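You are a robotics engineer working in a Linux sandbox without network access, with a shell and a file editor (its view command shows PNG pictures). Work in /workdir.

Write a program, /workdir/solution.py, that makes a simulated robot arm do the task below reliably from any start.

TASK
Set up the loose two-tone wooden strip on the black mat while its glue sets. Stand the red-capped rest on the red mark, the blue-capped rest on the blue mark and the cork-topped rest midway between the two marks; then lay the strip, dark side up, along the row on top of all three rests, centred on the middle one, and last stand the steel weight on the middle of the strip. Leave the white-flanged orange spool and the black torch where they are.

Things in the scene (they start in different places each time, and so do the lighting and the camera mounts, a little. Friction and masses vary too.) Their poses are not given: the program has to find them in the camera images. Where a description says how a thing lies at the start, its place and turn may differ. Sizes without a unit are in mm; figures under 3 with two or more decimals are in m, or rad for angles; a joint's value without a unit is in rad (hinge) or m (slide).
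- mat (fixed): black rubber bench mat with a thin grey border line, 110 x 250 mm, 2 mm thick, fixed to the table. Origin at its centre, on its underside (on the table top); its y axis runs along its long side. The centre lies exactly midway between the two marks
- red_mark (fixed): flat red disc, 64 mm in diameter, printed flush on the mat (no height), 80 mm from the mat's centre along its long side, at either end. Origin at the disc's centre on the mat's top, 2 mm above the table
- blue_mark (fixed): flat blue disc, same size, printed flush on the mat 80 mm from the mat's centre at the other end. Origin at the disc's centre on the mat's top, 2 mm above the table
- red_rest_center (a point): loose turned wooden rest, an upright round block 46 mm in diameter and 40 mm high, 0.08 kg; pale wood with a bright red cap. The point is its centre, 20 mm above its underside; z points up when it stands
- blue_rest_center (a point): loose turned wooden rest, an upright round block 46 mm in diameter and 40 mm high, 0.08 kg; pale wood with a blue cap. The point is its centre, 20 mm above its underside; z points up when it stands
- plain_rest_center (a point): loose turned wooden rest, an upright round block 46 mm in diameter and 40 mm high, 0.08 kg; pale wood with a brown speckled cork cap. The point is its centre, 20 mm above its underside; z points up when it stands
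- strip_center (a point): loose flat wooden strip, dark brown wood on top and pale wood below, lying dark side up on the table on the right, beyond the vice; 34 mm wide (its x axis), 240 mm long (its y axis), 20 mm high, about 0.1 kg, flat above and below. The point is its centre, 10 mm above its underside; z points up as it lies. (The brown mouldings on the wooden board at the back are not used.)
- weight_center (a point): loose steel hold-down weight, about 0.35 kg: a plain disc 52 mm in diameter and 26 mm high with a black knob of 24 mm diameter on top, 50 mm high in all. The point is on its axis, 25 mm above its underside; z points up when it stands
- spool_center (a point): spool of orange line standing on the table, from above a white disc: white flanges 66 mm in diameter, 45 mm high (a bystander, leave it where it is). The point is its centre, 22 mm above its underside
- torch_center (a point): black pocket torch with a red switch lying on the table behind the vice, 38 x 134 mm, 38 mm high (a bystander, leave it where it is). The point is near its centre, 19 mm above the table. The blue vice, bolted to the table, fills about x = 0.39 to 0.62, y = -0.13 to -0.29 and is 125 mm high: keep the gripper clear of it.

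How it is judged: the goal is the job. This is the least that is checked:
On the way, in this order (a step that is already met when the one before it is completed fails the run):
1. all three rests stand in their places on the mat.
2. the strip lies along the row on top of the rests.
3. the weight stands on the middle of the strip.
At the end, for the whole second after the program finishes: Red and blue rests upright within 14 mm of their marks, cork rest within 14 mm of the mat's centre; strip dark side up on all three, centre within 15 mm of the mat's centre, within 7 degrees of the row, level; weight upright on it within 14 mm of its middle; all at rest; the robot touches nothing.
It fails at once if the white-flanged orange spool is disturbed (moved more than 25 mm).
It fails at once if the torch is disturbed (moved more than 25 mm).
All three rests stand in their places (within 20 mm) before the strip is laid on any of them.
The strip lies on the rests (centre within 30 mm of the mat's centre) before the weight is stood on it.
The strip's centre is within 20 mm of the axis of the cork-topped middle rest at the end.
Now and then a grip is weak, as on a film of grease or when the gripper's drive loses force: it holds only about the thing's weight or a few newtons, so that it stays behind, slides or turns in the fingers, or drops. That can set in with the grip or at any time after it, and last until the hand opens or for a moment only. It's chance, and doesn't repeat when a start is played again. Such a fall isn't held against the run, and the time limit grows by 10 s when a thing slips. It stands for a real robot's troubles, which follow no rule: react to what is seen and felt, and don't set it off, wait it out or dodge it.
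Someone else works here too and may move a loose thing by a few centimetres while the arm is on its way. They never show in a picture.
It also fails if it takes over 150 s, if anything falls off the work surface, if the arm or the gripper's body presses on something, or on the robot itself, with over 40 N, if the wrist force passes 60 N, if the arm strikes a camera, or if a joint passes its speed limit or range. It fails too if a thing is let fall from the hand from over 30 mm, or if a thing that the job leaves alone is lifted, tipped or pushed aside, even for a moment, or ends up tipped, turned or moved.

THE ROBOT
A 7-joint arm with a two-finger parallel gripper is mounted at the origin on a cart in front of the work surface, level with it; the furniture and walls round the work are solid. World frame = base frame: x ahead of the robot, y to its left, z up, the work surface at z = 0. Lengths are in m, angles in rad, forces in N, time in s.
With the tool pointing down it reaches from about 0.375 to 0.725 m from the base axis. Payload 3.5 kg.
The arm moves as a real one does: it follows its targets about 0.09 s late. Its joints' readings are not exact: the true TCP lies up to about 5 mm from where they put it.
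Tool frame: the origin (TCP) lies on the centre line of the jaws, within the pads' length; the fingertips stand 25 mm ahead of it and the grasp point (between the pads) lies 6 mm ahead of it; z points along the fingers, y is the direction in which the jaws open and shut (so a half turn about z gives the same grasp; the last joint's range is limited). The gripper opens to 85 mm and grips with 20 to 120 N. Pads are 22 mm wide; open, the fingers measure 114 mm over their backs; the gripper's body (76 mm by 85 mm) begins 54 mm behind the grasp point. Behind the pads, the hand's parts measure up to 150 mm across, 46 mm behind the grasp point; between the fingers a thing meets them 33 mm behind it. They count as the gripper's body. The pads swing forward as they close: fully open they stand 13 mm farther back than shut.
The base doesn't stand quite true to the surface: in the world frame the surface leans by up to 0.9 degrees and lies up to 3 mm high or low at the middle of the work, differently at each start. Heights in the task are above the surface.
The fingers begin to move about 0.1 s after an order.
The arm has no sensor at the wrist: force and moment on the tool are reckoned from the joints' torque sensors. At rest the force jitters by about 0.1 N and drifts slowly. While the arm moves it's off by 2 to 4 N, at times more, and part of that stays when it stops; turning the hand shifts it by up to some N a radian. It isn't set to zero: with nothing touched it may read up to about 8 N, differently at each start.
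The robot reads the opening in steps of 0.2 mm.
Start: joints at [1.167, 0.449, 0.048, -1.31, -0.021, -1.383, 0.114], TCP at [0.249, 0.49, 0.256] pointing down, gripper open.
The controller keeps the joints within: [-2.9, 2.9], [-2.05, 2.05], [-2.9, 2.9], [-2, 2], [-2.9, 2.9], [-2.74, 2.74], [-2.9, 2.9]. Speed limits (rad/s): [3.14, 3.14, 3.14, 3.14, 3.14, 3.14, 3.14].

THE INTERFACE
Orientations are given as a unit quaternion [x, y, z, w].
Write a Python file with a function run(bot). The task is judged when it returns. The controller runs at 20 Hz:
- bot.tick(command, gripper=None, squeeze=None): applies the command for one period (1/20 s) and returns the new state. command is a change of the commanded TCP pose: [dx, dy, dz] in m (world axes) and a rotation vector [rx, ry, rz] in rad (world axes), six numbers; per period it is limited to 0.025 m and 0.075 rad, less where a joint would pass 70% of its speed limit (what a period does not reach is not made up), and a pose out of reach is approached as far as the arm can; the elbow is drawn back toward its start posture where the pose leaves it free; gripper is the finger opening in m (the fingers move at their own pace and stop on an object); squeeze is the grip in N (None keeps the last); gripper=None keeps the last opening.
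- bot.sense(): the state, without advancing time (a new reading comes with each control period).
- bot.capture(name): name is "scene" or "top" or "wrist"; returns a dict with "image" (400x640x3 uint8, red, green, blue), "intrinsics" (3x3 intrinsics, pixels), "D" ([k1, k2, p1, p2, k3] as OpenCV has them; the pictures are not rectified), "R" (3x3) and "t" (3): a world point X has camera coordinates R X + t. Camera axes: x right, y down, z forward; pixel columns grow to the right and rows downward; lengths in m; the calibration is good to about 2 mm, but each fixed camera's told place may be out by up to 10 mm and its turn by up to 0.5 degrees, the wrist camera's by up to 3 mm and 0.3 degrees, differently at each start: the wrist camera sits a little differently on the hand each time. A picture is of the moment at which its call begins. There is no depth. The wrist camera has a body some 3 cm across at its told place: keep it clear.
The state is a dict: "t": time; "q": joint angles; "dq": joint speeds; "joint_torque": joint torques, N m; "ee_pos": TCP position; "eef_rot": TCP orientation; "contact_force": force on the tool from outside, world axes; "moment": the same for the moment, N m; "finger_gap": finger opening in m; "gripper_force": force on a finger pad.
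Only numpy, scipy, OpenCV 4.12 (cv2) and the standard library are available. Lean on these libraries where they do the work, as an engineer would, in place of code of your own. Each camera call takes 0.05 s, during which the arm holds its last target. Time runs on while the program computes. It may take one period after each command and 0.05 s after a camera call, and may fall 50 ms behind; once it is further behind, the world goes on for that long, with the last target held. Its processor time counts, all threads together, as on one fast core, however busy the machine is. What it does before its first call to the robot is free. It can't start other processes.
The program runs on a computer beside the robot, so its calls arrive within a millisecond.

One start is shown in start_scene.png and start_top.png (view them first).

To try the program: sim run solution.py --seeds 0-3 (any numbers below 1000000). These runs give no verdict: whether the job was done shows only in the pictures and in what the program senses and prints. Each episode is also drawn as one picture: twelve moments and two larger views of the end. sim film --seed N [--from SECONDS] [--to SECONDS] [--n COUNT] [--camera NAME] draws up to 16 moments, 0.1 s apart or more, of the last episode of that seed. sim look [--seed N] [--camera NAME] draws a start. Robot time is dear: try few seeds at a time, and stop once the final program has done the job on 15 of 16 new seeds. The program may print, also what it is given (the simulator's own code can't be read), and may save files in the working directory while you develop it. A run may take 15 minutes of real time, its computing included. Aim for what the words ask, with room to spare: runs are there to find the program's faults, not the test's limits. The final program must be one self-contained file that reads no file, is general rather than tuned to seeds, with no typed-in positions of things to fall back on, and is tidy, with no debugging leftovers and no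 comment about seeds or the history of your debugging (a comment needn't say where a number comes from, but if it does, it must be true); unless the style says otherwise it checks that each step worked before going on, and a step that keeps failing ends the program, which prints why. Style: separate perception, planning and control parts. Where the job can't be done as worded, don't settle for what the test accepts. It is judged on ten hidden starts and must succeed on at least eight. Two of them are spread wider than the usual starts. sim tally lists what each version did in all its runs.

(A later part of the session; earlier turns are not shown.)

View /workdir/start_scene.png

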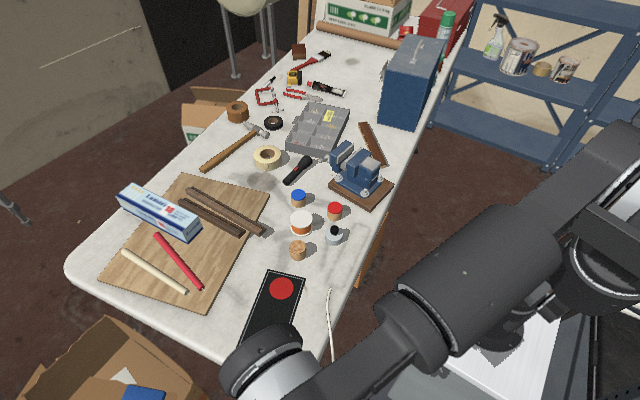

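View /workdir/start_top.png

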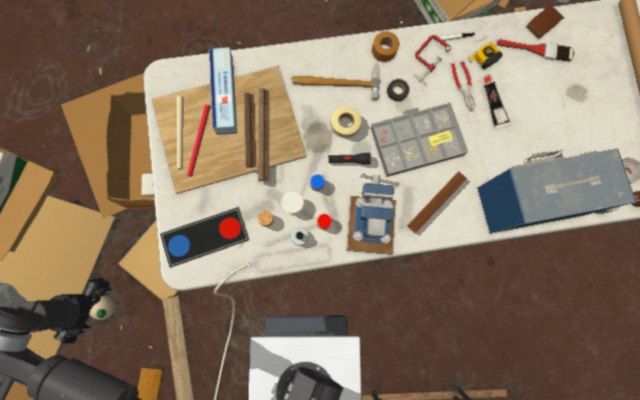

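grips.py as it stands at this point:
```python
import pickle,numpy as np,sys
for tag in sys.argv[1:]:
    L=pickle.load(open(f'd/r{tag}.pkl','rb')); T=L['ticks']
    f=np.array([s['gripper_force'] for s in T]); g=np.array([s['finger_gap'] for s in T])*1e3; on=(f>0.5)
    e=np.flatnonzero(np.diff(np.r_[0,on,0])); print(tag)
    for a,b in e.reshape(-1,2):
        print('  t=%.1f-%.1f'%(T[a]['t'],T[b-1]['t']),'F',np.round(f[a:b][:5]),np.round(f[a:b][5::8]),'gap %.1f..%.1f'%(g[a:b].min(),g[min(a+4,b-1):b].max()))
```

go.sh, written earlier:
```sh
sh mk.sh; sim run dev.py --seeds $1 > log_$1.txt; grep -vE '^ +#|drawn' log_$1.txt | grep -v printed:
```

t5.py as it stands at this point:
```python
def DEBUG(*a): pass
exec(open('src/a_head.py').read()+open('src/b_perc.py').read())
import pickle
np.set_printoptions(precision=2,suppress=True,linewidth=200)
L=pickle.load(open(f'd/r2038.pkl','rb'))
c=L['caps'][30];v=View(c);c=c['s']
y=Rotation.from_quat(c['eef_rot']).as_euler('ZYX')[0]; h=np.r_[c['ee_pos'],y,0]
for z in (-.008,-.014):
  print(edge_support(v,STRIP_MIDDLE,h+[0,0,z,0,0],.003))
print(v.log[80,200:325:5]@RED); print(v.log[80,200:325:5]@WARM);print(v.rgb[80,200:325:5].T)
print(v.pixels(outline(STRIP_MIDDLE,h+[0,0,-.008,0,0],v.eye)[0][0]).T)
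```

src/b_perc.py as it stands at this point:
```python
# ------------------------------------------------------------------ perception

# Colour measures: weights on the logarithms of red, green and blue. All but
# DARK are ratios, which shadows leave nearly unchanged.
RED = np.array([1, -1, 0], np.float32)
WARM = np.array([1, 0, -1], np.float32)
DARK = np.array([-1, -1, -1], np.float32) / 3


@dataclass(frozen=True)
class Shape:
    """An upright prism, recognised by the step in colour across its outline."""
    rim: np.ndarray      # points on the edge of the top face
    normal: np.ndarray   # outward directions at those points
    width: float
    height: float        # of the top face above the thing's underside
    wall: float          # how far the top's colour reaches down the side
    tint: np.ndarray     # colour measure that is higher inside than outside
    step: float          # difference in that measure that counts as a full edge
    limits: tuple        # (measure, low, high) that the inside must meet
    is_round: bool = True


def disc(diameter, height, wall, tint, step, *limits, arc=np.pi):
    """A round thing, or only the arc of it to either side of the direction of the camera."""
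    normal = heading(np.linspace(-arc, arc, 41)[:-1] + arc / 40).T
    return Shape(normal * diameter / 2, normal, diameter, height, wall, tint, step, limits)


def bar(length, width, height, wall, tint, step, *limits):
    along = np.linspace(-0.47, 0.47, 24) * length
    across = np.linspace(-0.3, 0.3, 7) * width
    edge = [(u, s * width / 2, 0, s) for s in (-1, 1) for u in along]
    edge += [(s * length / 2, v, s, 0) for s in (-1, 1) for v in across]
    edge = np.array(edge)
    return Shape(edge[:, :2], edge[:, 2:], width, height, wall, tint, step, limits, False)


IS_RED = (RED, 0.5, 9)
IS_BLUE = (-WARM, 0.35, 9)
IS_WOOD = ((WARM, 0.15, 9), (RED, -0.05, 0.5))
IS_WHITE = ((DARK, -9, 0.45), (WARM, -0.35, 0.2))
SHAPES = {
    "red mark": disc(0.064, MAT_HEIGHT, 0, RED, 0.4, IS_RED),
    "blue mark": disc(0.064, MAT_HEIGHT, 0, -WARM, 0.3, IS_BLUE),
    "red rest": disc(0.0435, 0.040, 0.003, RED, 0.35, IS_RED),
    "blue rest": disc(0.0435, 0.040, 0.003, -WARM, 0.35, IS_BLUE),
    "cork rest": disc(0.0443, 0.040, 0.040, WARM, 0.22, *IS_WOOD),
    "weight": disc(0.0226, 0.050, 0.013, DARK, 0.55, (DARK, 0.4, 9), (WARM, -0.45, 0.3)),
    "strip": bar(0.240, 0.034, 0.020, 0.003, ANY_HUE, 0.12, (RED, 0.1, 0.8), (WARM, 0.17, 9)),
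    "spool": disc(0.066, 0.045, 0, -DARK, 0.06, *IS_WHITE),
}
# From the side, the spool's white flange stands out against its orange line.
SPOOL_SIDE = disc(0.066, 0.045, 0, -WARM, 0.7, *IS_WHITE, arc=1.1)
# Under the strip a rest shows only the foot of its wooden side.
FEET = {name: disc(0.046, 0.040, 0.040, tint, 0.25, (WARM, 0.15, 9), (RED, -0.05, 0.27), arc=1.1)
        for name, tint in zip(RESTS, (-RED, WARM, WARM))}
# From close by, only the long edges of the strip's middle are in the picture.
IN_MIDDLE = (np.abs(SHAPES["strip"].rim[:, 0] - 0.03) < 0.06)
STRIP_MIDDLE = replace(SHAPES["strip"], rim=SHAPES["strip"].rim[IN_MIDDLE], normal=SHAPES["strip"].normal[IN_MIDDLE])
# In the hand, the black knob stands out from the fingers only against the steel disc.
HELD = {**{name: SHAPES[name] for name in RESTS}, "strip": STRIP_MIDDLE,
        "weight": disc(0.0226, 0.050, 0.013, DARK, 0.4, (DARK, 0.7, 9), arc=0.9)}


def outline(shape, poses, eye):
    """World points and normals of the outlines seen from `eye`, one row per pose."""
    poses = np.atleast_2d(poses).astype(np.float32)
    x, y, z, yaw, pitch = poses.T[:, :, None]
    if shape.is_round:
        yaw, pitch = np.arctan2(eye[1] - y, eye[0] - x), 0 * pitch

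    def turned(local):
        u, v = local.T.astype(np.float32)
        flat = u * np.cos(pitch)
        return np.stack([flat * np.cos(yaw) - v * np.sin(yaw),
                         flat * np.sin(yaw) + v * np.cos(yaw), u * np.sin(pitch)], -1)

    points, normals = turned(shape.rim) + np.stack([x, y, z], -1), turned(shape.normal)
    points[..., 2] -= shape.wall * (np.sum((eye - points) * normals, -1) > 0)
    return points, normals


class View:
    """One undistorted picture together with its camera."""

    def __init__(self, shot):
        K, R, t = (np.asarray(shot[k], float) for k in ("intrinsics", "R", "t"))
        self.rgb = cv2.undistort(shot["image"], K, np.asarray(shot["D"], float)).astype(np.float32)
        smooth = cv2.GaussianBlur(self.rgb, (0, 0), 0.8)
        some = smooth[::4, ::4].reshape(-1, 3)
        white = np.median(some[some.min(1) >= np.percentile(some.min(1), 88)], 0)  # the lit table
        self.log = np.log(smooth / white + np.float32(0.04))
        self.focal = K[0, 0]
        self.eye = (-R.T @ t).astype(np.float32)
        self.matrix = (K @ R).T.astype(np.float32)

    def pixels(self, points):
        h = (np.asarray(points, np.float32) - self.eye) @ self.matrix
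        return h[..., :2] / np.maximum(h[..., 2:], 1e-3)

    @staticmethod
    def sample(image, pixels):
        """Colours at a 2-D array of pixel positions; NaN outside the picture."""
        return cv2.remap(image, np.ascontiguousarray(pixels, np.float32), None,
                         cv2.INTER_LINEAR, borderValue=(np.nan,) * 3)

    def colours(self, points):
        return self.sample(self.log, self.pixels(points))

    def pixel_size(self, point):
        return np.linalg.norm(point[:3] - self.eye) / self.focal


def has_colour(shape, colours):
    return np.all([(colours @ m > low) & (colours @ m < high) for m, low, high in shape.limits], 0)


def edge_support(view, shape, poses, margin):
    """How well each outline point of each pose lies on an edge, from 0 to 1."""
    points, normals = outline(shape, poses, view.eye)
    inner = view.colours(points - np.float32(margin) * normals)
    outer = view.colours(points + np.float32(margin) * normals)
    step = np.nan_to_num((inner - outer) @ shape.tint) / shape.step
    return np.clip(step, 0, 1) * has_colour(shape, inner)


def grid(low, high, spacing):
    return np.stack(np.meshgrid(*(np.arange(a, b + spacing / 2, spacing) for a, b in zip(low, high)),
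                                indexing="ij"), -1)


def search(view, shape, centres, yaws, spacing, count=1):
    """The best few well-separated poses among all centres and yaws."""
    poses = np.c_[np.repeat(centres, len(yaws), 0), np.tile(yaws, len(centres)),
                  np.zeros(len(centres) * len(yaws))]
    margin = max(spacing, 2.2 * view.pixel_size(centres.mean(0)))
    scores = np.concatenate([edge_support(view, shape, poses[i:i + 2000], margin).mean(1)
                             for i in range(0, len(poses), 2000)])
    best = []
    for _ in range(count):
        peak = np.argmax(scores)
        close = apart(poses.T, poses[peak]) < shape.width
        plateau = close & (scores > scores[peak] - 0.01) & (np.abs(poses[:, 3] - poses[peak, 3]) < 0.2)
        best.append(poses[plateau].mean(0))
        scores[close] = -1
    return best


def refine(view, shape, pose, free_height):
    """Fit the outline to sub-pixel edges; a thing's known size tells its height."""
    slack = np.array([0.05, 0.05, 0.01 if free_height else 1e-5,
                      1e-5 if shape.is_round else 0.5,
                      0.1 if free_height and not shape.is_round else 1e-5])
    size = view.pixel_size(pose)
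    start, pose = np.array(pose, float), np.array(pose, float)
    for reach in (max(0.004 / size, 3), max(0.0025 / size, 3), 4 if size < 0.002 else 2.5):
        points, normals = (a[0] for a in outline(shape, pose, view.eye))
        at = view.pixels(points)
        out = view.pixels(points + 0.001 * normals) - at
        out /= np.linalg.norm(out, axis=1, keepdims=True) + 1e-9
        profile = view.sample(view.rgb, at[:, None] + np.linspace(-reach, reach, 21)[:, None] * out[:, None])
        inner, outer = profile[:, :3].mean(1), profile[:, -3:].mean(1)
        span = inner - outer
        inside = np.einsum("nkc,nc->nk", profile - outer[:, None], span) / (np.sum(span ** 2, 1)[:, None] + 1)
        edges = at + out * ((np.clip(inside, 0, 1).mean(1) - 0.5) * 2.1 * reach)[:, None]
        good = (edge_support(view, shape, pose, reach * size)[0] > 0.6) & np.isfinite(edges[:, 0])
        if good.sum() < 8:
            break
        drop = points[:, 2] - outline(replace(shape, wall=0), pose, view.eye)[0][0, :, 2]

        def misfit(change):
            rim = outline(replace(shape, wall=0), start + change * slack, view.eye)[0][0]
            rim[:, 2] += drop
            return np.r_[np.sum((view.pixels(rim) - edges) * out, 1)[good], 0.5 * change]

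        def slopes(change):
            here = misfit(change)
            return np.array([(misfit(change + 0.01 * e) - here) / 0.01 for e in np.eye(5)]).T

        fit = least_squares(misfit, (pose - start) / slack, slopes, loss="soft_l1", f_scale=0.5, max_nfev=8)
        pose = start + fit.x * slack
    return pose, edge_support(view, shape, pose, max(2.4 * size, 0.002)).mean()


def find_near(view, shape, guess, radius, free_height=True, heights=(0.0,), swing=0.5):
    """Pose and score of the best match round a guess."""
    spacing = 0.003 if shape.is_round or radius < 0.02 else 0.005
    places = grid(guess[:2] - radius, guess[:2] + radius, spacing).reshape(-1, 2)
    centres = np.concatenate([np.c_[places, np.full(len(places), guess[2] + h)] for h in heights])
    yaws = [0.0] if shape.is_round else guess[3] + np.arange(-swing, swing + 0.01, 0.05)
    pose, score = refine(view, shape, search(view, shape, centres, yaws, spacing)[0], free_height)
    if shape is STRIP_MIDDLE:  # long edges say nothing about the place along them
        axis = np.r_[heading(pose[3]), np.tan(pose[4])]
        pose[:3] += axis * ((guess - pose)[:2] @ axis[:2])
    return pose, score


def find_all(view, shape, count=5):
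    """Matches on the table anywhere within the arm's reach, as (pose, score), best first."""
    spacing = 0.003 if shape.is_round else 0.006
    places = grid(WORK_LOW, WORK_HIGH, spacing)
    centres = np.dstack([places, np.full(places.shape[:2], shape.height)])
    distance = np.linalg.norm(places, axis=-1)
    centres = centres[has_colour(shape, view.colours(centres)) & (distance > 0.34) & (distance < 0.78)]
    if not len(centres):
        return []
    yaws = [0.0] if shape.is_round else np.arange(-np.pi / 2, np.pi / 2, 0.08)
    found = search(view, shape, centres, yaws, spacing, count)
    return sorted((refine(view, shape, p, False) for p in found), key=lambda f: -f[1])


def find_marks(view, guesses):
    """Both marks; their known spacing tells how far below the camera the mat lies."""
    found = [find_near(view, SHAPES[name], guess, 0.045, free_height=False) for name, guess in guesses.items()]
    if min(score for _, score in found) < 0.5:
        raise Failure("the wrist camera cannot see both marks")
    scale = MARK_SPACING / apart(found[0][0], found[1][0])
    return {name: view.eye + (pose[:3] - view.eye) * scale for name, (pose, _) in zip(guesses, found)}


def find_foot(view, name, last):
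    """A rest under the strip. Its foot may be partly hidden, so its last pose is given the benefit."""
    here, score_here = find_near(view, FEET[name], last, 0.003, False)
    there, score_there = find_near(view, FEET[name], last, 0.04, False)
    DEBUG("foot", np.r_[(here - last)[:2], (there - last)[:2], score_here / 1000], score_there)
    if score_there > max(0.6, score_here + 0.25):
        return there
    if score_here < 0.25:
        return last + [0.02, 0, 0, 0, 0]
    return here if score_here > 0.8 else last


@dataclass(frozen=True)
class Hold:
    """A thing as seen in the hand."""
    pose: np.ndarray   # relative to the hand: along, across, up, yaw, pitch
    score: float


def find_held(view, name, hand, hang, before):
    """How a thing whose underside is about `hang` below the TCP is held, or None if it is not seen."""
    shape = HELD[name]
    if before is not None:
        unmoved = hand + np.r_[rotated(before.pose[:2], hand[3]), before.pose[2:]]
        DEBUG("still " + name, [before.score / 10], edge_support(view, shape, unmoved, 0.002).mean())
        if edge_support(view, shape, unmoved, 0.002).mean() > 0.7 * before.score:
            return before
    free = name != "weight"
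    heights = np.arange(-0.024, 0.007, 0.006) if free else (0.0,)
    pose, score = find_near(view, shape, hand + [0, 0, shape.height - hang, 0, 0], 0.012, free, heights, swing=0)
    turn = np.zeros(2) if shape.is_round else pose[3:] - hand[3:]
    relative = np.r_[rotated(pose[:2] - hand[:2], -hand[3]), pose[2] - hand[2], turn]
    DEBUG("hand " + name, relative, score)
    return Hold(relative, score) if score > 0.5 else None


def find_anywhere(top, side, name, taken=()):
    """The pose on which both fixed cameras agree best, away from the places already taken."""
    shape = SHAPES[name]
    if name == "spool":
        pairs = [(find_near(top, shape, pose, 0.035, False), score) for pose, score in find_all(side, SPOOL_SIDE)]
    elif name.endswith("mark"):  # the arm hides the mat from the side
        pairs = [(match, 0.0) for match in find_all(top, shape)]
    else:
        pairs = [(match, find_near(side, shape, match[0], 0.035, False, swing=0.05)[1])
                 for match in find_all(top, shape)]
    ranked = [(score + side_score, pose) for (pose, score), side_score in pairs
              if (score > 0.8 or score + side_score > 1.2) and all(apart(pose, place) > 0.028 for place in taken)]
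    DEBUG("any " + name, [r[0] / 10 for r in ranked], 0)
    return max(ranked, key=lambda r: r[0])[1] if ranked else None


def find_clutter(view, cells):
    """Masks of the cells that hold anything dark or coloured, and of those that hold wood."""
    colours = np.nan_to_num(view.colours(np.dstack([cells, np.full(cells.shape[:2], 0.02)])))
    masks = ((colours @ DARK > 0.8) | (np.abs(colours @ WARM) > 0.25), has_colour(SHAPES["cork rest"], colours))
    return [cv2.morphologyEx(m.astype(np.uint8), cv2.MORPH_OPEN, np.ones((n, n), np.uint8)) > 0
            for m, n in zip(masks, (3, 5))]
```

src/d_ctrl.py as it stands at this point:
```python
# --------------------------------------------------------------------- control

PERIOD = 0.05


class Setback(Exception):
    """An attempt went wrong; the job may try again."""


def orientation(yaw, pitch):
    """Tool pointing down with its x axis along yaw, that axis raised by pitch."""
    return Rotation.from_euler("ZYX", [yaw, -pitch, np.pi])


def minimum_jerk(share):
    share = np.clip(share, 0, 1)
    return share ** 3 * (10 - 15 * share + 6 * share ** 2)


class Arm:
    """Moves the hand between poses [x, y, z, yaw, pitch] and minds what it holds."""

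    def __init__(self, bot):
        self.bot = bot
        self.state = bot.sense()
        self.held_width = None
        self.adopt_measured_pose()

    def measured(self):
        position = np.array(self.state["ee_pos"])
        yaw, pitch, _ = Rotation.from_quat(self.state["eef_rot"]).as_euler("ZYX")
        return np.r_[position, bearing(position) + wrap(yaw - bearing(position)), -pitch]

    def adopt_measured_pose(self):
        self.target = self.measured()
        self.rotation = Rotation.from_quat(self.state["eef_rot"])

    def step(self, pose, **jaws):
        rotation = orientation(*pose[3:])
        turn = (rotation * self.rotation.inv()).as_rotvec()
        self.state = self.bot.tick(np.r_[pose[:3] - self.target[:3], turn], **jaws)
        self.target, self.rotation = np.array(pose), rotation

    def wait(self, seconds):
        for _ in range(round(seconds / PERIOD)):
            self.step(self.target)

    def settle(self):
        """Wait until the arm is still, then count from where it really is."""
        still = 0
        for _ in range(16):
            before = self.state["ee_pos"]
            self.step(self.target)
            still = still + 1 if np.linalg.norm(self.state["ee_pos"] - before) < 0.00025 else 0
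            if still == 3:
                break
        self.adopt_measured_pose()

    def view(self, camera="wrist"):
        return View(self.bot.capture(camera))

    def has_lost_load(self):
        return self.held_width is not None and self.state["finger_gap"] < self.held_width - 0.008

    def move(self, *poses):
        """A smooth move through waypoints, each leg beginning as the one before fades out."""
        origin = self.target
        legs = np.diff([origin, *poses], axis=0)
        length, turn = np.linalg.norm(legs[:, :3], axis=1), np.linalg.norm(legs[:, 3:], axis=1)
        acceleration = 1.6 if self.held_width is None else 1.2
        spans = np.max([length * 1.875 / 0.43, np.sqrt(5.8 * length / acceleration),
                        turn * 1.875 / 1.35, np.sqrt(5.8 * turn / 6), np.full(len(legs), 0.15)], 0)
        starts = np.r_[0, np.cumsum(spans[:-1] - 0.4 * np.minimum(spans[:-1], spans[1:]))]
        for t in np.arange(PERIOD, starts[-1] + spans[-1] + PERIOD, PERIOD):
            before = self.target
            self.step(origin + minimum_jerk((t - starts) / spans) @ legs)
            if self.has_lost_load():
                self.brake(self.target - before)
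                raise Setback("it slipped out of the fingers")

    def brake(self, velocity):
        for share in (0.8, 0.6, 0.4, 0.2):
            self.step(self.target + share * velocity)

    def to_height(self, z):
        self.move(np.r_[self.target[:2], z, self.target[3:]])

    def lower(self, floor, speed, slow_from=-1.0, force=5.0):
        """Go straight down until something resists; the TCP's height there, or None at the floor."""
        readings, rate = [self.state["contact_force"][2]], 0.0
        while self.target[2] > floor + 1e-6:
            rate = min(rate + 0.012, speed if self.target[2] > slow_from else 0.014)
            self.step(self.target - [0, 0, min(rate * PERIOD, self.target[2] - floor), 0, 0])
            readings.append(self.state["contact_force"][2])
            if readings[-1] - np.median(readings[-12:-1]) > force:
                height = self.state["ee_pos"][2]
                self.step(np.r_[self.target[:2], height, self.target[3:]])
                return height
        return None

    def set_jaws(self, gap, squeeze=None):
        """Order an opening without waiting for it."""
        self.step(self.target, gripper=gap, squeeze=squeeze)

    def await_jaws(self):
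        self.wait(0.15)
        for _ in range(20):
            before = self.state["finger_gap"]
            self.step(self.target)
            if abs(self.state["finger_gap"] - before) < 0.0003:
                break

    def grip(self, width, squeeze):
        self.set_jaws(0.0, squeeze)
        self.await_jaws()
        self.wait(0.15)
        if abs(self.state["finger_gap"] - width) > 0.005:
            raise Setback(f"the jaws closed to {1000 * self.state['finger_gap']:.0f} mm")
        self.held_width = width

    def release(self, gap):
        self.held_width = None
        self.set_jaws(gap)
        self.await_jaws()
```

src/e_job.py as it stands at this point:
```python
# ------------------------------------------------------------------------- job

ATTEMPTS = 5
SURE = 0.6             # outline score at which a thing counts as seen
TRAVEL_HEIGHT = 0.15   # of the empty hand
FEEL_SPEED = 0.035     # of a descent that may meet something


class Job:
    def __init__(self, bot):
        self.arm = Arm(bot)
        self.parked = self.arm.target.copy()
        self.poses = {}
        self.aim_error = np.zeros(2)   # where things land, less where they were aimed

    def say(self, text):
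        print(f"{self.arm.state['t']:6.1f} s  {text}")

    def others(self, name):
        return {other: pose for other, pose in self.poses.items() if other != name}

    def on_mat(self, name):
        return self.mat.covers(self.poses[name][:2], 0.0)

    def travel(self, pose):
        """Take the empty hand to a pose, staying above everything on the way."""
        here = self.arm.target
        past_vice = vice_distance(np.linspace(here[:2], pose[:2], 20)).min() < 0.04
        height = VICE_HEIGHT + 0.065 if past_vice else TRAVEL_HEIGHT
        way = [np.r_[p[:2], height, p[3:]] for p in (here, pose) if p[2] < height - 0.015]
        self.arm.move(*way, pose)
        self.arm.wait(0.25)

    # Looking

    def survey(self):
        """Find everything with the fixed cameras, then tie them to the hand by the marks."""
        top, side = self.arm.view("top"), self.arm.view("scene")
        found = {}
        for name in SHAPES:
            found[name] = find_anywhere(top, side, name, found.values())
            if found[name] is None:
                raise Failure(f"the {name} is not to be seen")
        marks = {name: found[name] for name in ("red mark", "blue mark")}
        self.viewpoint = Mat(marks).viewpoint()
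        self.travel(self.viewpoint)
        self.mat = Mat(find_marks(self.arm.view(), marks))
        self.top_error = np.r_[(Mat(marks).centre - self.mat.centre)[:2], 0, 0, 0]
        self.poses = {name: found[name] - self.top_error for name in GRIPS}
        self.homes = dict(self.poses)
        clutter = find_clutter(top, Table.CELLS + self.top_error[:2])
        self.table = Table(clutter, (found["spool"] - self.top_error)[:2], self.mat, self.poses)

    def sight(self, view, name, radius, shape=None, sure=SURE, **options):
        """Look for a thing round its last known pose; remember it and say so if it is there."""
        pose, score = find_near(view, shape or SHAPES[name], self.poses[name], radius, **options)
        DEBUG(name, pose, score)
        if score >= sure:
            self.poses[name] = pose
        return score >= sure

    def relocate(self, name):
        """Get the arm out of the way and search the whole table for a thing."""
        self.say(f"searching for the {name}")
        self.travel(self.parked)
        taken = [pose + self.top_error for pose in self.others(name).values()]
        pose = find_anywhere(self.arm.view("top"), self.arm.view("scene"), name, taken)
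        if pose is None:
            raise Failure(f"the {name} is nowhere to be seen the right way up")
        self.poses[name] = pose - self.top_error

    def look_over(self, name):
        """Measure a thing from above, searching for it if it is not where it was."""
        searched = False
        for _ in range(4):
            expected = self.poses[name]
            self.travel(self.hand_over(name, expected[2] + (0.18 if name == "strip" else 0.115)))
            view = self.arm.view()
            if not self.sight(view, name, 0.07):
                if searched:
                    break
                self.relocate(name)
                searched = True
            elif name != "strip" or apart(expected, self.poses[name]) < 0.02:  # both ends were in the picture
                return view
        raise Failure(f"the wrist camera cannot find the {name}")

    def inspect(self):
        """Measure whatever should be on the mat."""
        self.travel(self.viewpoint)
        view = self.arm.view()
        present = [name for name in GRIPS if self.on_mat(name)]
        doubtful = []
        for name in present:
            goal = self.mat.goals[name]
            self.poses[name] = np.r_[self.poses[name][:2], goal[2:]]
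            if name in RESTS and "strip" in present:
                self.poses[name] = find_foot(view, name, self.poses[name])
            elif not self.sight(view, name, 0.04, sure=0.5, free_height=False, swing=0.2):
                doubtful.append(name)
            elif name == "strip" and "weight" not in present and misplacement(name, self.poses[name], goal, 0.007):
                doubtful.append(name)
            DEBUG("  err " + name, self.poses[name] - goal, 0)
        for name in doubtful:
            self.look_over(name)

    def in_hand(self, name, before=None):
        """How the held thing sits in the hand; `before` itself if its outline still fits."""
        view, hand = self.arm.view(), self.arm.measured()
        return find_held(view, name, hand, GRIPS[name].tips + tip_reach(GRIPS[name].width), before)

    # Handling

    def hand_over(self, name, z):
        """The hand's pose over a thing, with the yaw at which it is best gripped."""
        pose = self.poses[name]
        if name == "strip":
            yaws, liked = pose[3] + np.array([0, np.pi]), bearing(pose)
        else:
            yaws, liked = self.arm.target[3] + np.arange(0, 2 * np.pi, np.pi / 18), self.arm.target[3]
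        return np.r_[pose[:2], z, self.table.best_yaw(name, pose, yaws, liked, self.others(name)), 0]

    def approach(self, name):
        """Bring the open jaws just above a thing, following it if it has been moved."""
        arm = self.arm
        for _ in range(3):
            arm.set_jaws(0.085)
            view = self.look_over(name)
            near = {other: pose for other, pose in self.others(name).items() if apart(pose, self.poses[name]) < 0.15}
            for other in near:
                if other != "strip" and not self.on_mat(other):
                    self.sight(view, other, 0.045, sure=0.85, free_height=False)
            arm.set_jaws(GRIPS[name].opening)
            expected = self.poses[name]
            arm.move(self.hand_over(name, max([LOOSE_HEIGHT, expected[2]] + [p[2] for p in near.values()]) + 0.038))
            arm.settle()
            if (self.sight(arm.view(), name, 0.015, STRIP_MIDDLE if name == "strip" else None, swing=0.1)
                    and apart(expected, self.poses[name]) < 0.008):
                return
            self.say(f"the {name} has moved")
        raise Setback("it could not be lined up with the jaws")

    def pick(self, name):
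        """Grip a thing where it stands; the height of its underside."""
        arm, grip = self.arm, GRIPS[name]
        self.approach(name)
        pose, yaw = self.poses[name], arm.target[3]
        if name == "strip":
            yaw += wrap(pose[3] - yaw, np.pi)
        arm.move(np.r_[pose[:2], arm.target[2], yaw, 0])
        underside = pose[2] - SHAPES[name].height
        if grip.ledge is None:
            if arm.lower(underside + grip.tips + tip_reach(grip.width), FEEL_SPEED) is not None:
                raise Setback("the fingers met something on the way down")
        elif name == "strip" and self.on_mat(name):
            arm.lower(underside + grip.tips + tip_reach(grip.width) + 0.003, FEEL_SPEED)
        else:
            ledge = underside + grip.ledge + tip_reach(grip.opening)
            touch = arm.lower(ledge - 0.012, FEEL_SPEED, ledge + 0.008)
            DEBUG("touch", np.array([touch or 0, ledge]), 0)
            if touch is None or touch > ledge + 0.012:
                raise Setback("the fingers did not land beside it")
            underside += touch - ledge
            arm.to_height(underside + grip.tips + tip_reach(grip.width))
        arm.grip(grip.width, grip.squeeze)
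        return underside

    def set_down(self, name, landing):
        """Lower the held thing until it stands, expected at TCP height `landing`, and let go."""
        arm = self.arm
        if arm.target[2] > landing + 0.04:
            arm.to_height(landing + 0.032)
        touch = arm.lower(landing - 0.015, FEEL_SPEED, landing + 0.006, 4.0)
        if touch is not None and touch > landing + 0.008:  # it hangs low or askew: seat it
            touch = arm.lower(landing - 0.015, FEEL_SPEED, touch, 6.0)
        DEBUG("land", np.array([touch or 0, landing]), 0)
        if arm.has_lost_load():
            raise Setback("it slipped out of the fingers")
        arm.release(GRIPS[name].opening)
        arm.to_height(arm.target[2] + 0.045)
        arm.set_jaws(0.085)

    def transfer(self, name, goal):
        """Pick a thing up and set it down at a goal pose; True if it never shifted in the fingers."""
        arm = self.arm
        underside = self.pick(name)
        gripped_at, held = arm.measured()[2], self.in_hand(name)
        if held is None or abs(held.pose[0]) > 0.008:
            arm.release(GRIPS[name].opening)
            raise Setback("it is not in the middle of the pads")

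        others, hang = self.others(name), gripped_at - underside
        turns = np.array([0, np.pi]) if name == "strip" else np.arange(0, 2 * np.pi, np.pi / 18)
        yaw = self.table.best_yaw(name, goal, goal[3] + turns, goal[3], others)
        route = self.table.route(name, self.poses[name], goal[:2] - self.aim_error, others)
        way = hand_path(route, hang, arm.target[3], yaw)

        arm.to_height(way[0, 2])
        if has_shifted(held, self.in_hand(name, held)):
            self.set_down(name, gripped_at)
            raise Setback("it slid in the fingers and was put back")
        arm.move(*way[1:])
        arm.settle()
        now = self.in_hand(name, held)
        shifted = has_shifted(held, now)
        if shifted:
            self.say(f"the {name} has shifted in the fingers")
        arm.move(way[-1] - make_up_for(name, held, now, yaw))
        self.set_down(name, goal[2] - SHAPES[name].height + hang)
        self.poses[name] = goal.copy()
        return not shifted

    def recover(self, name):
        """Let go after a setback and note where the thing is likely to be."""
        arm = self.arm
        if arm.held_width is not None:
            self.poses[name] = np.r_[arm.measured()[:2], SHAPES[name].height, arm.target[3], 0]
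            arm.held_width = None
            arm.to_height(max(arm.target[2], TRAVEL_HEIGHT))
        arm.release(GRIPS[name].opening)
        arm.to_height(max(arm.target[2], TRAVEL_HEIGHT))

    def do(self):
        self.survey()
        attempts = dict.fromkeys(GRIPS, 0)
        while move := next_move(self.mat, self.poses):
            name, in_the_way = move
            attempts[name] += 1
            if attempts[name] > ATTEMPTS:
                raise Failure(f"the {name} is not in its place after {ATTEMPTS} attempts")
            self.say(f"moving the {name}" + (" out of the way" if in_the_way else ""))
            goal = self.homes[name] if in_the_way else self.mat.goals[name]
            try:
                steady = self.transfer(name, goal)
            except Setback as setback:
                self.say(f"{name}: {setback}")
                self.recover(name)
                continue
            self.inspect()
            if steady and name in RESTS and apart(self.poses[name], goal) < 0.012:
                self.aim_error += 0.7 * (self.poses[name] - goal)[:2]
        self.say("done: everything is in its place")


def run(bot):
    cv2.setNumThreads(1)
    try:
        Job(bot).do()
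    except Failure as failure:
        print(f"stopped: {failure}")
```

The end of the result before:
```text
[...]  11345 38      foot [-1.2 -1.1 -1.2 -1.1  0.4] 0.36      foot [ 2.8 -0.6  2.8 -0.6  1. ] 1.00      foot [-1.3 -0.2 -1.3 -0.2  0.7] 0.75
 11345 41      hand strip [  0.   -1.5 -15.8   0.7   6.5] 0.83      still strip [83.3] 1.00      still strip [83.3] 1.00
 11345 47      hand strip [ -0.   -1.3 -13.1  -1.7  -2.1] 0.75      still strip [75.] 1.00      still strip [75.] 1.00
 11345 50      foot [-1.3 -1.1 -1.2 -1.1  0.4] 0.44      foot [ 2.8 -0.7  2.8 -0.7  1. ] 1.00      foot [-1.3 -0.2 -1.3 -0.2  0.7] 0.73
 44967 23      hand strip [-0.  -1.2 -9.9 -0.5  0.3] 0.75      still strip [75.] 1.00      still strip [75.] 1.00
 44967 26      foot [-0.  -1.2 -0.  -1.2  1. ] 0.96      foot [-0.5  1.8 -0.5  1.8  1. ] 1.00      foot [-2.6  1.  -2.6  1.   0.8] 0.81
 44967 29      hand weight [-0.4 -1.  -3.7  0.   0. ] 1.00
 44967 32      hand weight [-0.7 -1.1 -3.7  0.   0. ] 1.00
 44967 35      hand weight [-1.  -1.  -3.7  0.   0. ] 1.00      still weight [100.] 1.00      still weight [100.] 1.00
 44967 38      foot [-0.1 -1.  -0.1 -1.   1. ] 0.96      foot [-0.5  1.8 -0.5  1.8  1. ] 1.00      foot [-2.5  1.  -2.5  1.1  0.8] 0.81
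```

```bash
cd /workdir; python3 - <<'E'
s=open('src/b_perc.py').read()
s=s.replace("(RED, -0.05, 0.27)","(RED, -0.05, 0.33)")
open('src/b_perc.py','w').write(s)
s=open('src/d_ctrl.py').read()
s=s.replace("PERIOD = 0.05\n","PERIOD = 0.05\nFULL_SQUEEZE = 120\n")
s=s.replace('''        self.held_width = None
        self.adopt''','''        self.held_width = None   # of the thing in the fingers
        self.squeeze = None
        self.grip_is_weak = False
        self.adopt''')
s=s.replace('''    def step(self, pose, **jaws):
''','''    def step(self, pose, **jaws):
        if self.held_width and not self.grip_is_weak and self.state["gripper_force"] < 0.8 * self.squeeze:
            self.grip_is_weak = True
            jaws["squeeze"] = FULL_SQUEEZE
''')
s=s.replace('''        self.set_jaws(0.0, squeeze)
''','''        self.squeeze, self.grip_is_weak = squeeze, False
        self.set_jaws(0.0, squeeze)
''')
open('src/d_ctrl.py','w').write(s)
s=open('src/e_job.py').read()
s=s.replace('''        if has_shifted(held, self.in_hand(name, held)):
            self.set_down(name, gripped_at)
            raise Setback("it slid in the fingers and was put back")''','''        if has_shifted(held, self.in_hand(name, held)) or arm.grip_is_weak:
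            self.set_down(name, gripped_at)
            raise Setback("the grip was weak, so it was put back")''')
s=s.replace('''        if shifted:
            self.say(f"the {name} has shifted in the fingers")''','''        if shifted or arm.grip_is_weak:
            self.say(f"the {name} " + ("has shifted in the fingers" if shifted else "is held weakly"))''')
s=s.replace("return not shifted","return not (shifted or arm.grip_is_weak)")
open('src/e_job.py','w').write(s)
E
sh go.sh 10-15; python3 grips.py $(grep tag log_10-15.txt | awk '{print $2}') | grep -v '\[\]'
```

```text
seed 10: ran (76.79 s, 3.34 s of it while the program computed)
  peaks (forces smoothed over 0.04 s; joint_speed as a share of its limit): {'wrist_N': 17.85, 'joint_speed': 0.58}
    tag 18754
       4.5 s  moving the blue rest
      18.4 s  moving the cork rest
      31.8 s  moving the red rest
      44.9 s  moving the strip
      62.6 s  moving the weight
      75.2 s  done: everything is in its place
seed 11: ran (79.37 s, 3.37 s of it while the program computed)
  peaks (forces smoothed over 0.04 s; joint_speed as a share of its limit): {'wrist_N': 16.86, 'joint_speed': 0.6}
    tag 29428
       4.5 s  moving the red rest
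      19.2 s  moving the cork rest
      33.9 s  moving the blue rest
      47.6 s  moving the strip
      65.2 s  moving the weight
      77.8 s  done: everything is in its place
seed 12: ran (79.16 s, 3.36 s of it while the program computed)
  peaks (forces smoothed over 0.04 s; joint_speed as a share of its limit): {'wrist_N': 17.76, 'joint_speed': 0.63}
    tag 30577
       4.5 s  moving the blue rest
      19.0 s  moving the cork rest
      33.4 s  moving the red rest
      46.4 s  moving the strip
      64.8 s  moving the weight
      77.6 s  done: everything is in its place
seed 13: ran (78.34 s, 3.29 s of it while the program computed)
  peaks (forces smoothed over 0.04 s; joint_speed as a share of its limit): {'wrist_N': 19.9, 'joint_speed': 0.45}; upsets: ['red_rest was moved 32 mm at 5.0 s']
    tag 21722
       4.4 s  moving the blue rest
      19.7 s  moving the cork rest
      33.1 s  moving the red rest
      46.5 s  moving the strip
      64.4 s  moving the weight
      76.8 s  done: everything is in its place
seed 14: ran (79.51 s, 3.26 s of it while the program computed)
  peaks (forces smoothed over 0.04 s; joint_speed as a share of its limit): {'wrist_N': 20.06, 'joint_speed': 0.73}
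    tag 25251
       4.5 s  moving the red rest
      20.2 s  moving the cork rest
      34.2 s  moving the blue rest
      47.2 s  moving the strip
      64.7 s  moving the weight
      78.0 s  done: everything is in its place
seed 15: ran (87.55 s, 3.5 s of it while the program computed)
  peaks (forces smoothed over 0.04 s; joint_speed as a share of its limit): {'wrist_N': 16.79, 'joint_speed': 0.6}
    tag 82
       4.6 s  moving the red rest
      18.4 s  moving the cork rest
      32.3 s  moving the blue rest
      41.5 s  blue rest: the grip was weak, so it was put back
      42.4 s  moving the blue rest
      55.3 s  moving the strip
      72.7 s  moving the weight
      86.0 s  done: everything is in its place
6 run
18754
  t=9.7-14.9 F [43. 42. 43. 43. 43.] [43. 41. 41. 41. 41. 41. 41. 41. 41. 41. 41. 41.] gap 44.5..44.5
  t=23.4-28.2 F [43. 42. 42. 42. 42.] [42. 41. 41. 41. 41. 41. 41. 41. 41. 41. 41. 42.] gap 44.7..44.7
  t=36.2-41.4 F [41. 40. 40. 40. 40.] [40. 41. 41. 41. 41. 41. 41. 41. 41. 41. 41. 41.] gap 44.7..44.7
  t=53.1-59.1 F [62. 62. 62. 62. 62.] [62. 62. 62. 62. 62. 62. 62. 62. 62. 62. 62. 62. 62. 62. 63.] gap 32.5..32.5
  t=67.7-71.8 F [59. 59. 59. 59. 59.] [59. 59. 59. 59. 59. 59. 59. 59. 59. 60.] gap 21.7..21.7
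29428
  t=10.4-15.7 F [41. 40. 40. 40. 40.] [40. 41. 41. 41. 41. 41. 41. 41. 41. 41. 41. 41. 42.] gap 44.7..44.8
  t=24.4-30.4 F [42. 41. 41. 41. 41.] [42. 41. 41. 41. 41. 41. 41. 41. 41. 41. 41. 41. 41. 41. 41.] gap 44.8..44.8
  t=38.6-44.1 F [42. 42. 42. 42. 42.] [42. 41. 41. 41. 41. 41. 41. 41. 41. 41. 41. 41. 41.] gap 44.5..44.5
  t=55.4-61.7 F [62. 62. 62. 62. 62.] [62. 62. 62. 62. 62. 62. 62. 62. 62. 62. 62. 62. 62. 62. 62.] gap 32.7..32.7
  t=69.8-74.6 F [ 2. 58. 59. 59. 59.] [59. 59. 59. 59. 59. 59. 59. 59. 59. 59. 59. 60.] gap 21.7..21.7
30577
  t=9.9-15.5 F [42. 42. 41. 41. 41.] [41. 41. 41. 41. 41. 41. 41. 41. 41. 41. 41. 41. 41. 42.] gap 44.5..44.5
  t=23.7-29.9 F [ 1. 40. 40. 40. 40.] [40. 41. 41. 41. 41. 41. 41. 41. 41. 41. 41. 41. 41. 41. 42.] gap 44.7..44.8
  t=37.6-42.9 F [ 1. 40. 39. 39. 39.] [39. 41. 41. 41. 41. 41. 41. 41. 41. 41. 41. 41. 42.] gap 44.7..44.8
  t=54.9-61.3 F [62. 62. 62. 62. 62.] [62. 62. 62. 62. 62. 62. 62. 62. 62. 62. 62. 62. 62. 62. 62. 63.] gap 32.5..32.5
  t=70.0-74.4 F [59. 59. 59. 59. 59.] [59. 59. 59. 59. 59. 59. 59. 59. 59. 59. 60.] gap 21.7..21.7
21722
  t=10.7-16.2 F [43. 42. 42. 42. 42.] [42. 41. 41. 41. 41. 41. 41. 41. 41. 41. 41. 41. 41.] gap 44.5..44.5
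  t=24.5-29.6 F [42. 42. 42. 42. 42.] [42. 41. 41. 41. 41. 41. 41. 41. 41. 41. 41. 41.] gap 44.7..44.7
  t=37.9-43.0 F [41. 41. 41. 41. 41.] [41. 41. 41. 41. 41. 41. 41. 41. 41. 41. 41. 41.] gap 44.5..44.5
  t=54.8-60.9 F [ 1. 62. 62. 62. 62.] [62. 62. 62. 62. 62. 62. 62. 62. 62. 62. 62. 62. 62. 62. 63.] gap 32.5..32.5
  t=69.0-73.6 F [58. 59. 59. 59. 59.] [59. 59. 59. 59. 59. 59. 59. 59. 59. 59. 59.] gap 21.7..21.7
25251
  t=10.1-16.7 F [41. 41. 41. 41. 41.] [41. 41. 41. 41. 41. 41. 41. 41. 41. 41. 41. 41. 41. 41. 41. 42.] gap 44.5..44.5
  t=25.4-30.7 F [ 1. 41. 41. 41. 41.] [40. 41. 41. 41. 41. 41. 41. 41. 41. 41. 41. 41. 42.] gap 44.8..44.8
  t=38.6-43.7 F [41. 40. 40. 40. 40.] [40. 41. 41. 41. 41. 41. 41. 41. 41. 41. 41. 41.] gap 44.7..44.7
  t=55.2-61.2 F [62. 62. 62. 62. 62.] [62. 62. 62. 62. 62. 62. 62. 62. 62. 62. 62. 62. 62. 62. 63.] gap 32.7..32.7
  t=69.7-74.8 F [58. 59. 59. 59. 59.] [59. 59. 59. 59. 59. 59. 59. 59. 59. 59. 59. 59.] gap 21.7..21.7
82
  t=9.4-14.9 F [42. 41. 42. 42. 42.] [42. 41. 41. 41. 41. 41. 41. 41. 41. 41. 41. 41. 41.] gap 44.5..44.5
  t=22.8-28.8 F [41. 40. 40. 40. 40.] [40. 41. 41. 41. 41. 41. 41. 41. 41. 41. 41. 41. 41. 41. 41.] gap 44.7..44.8
  t=37.0-40.8 F [41. 41. 41. 43. 22.] [15. 15. 15. 15. 15. 15. 15. 15. 15.] gap 44.5..45.4
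  t=46.2-51.8 F [ 1. 43. 42. 42. 42.] [42. 41. 41. 41. 41. 41. 41. 41. 41. 41. 41. 41. 41. 42.] gap 44.5..44.5
  t=63.7-69.2 F [62. 62. 62. 62. 62.] [62. 62. 62. 62. 62. 62. 62. 62. 62. 62. 62. 62. 62.] gap 32.5..32.5
  t=78.5-82.8 F [ 1. 58. 59. 59. 59.] [59. 59. 59. 59. 59. 59. 59. 59. 59. 59.] gap 21.7..21.7
```

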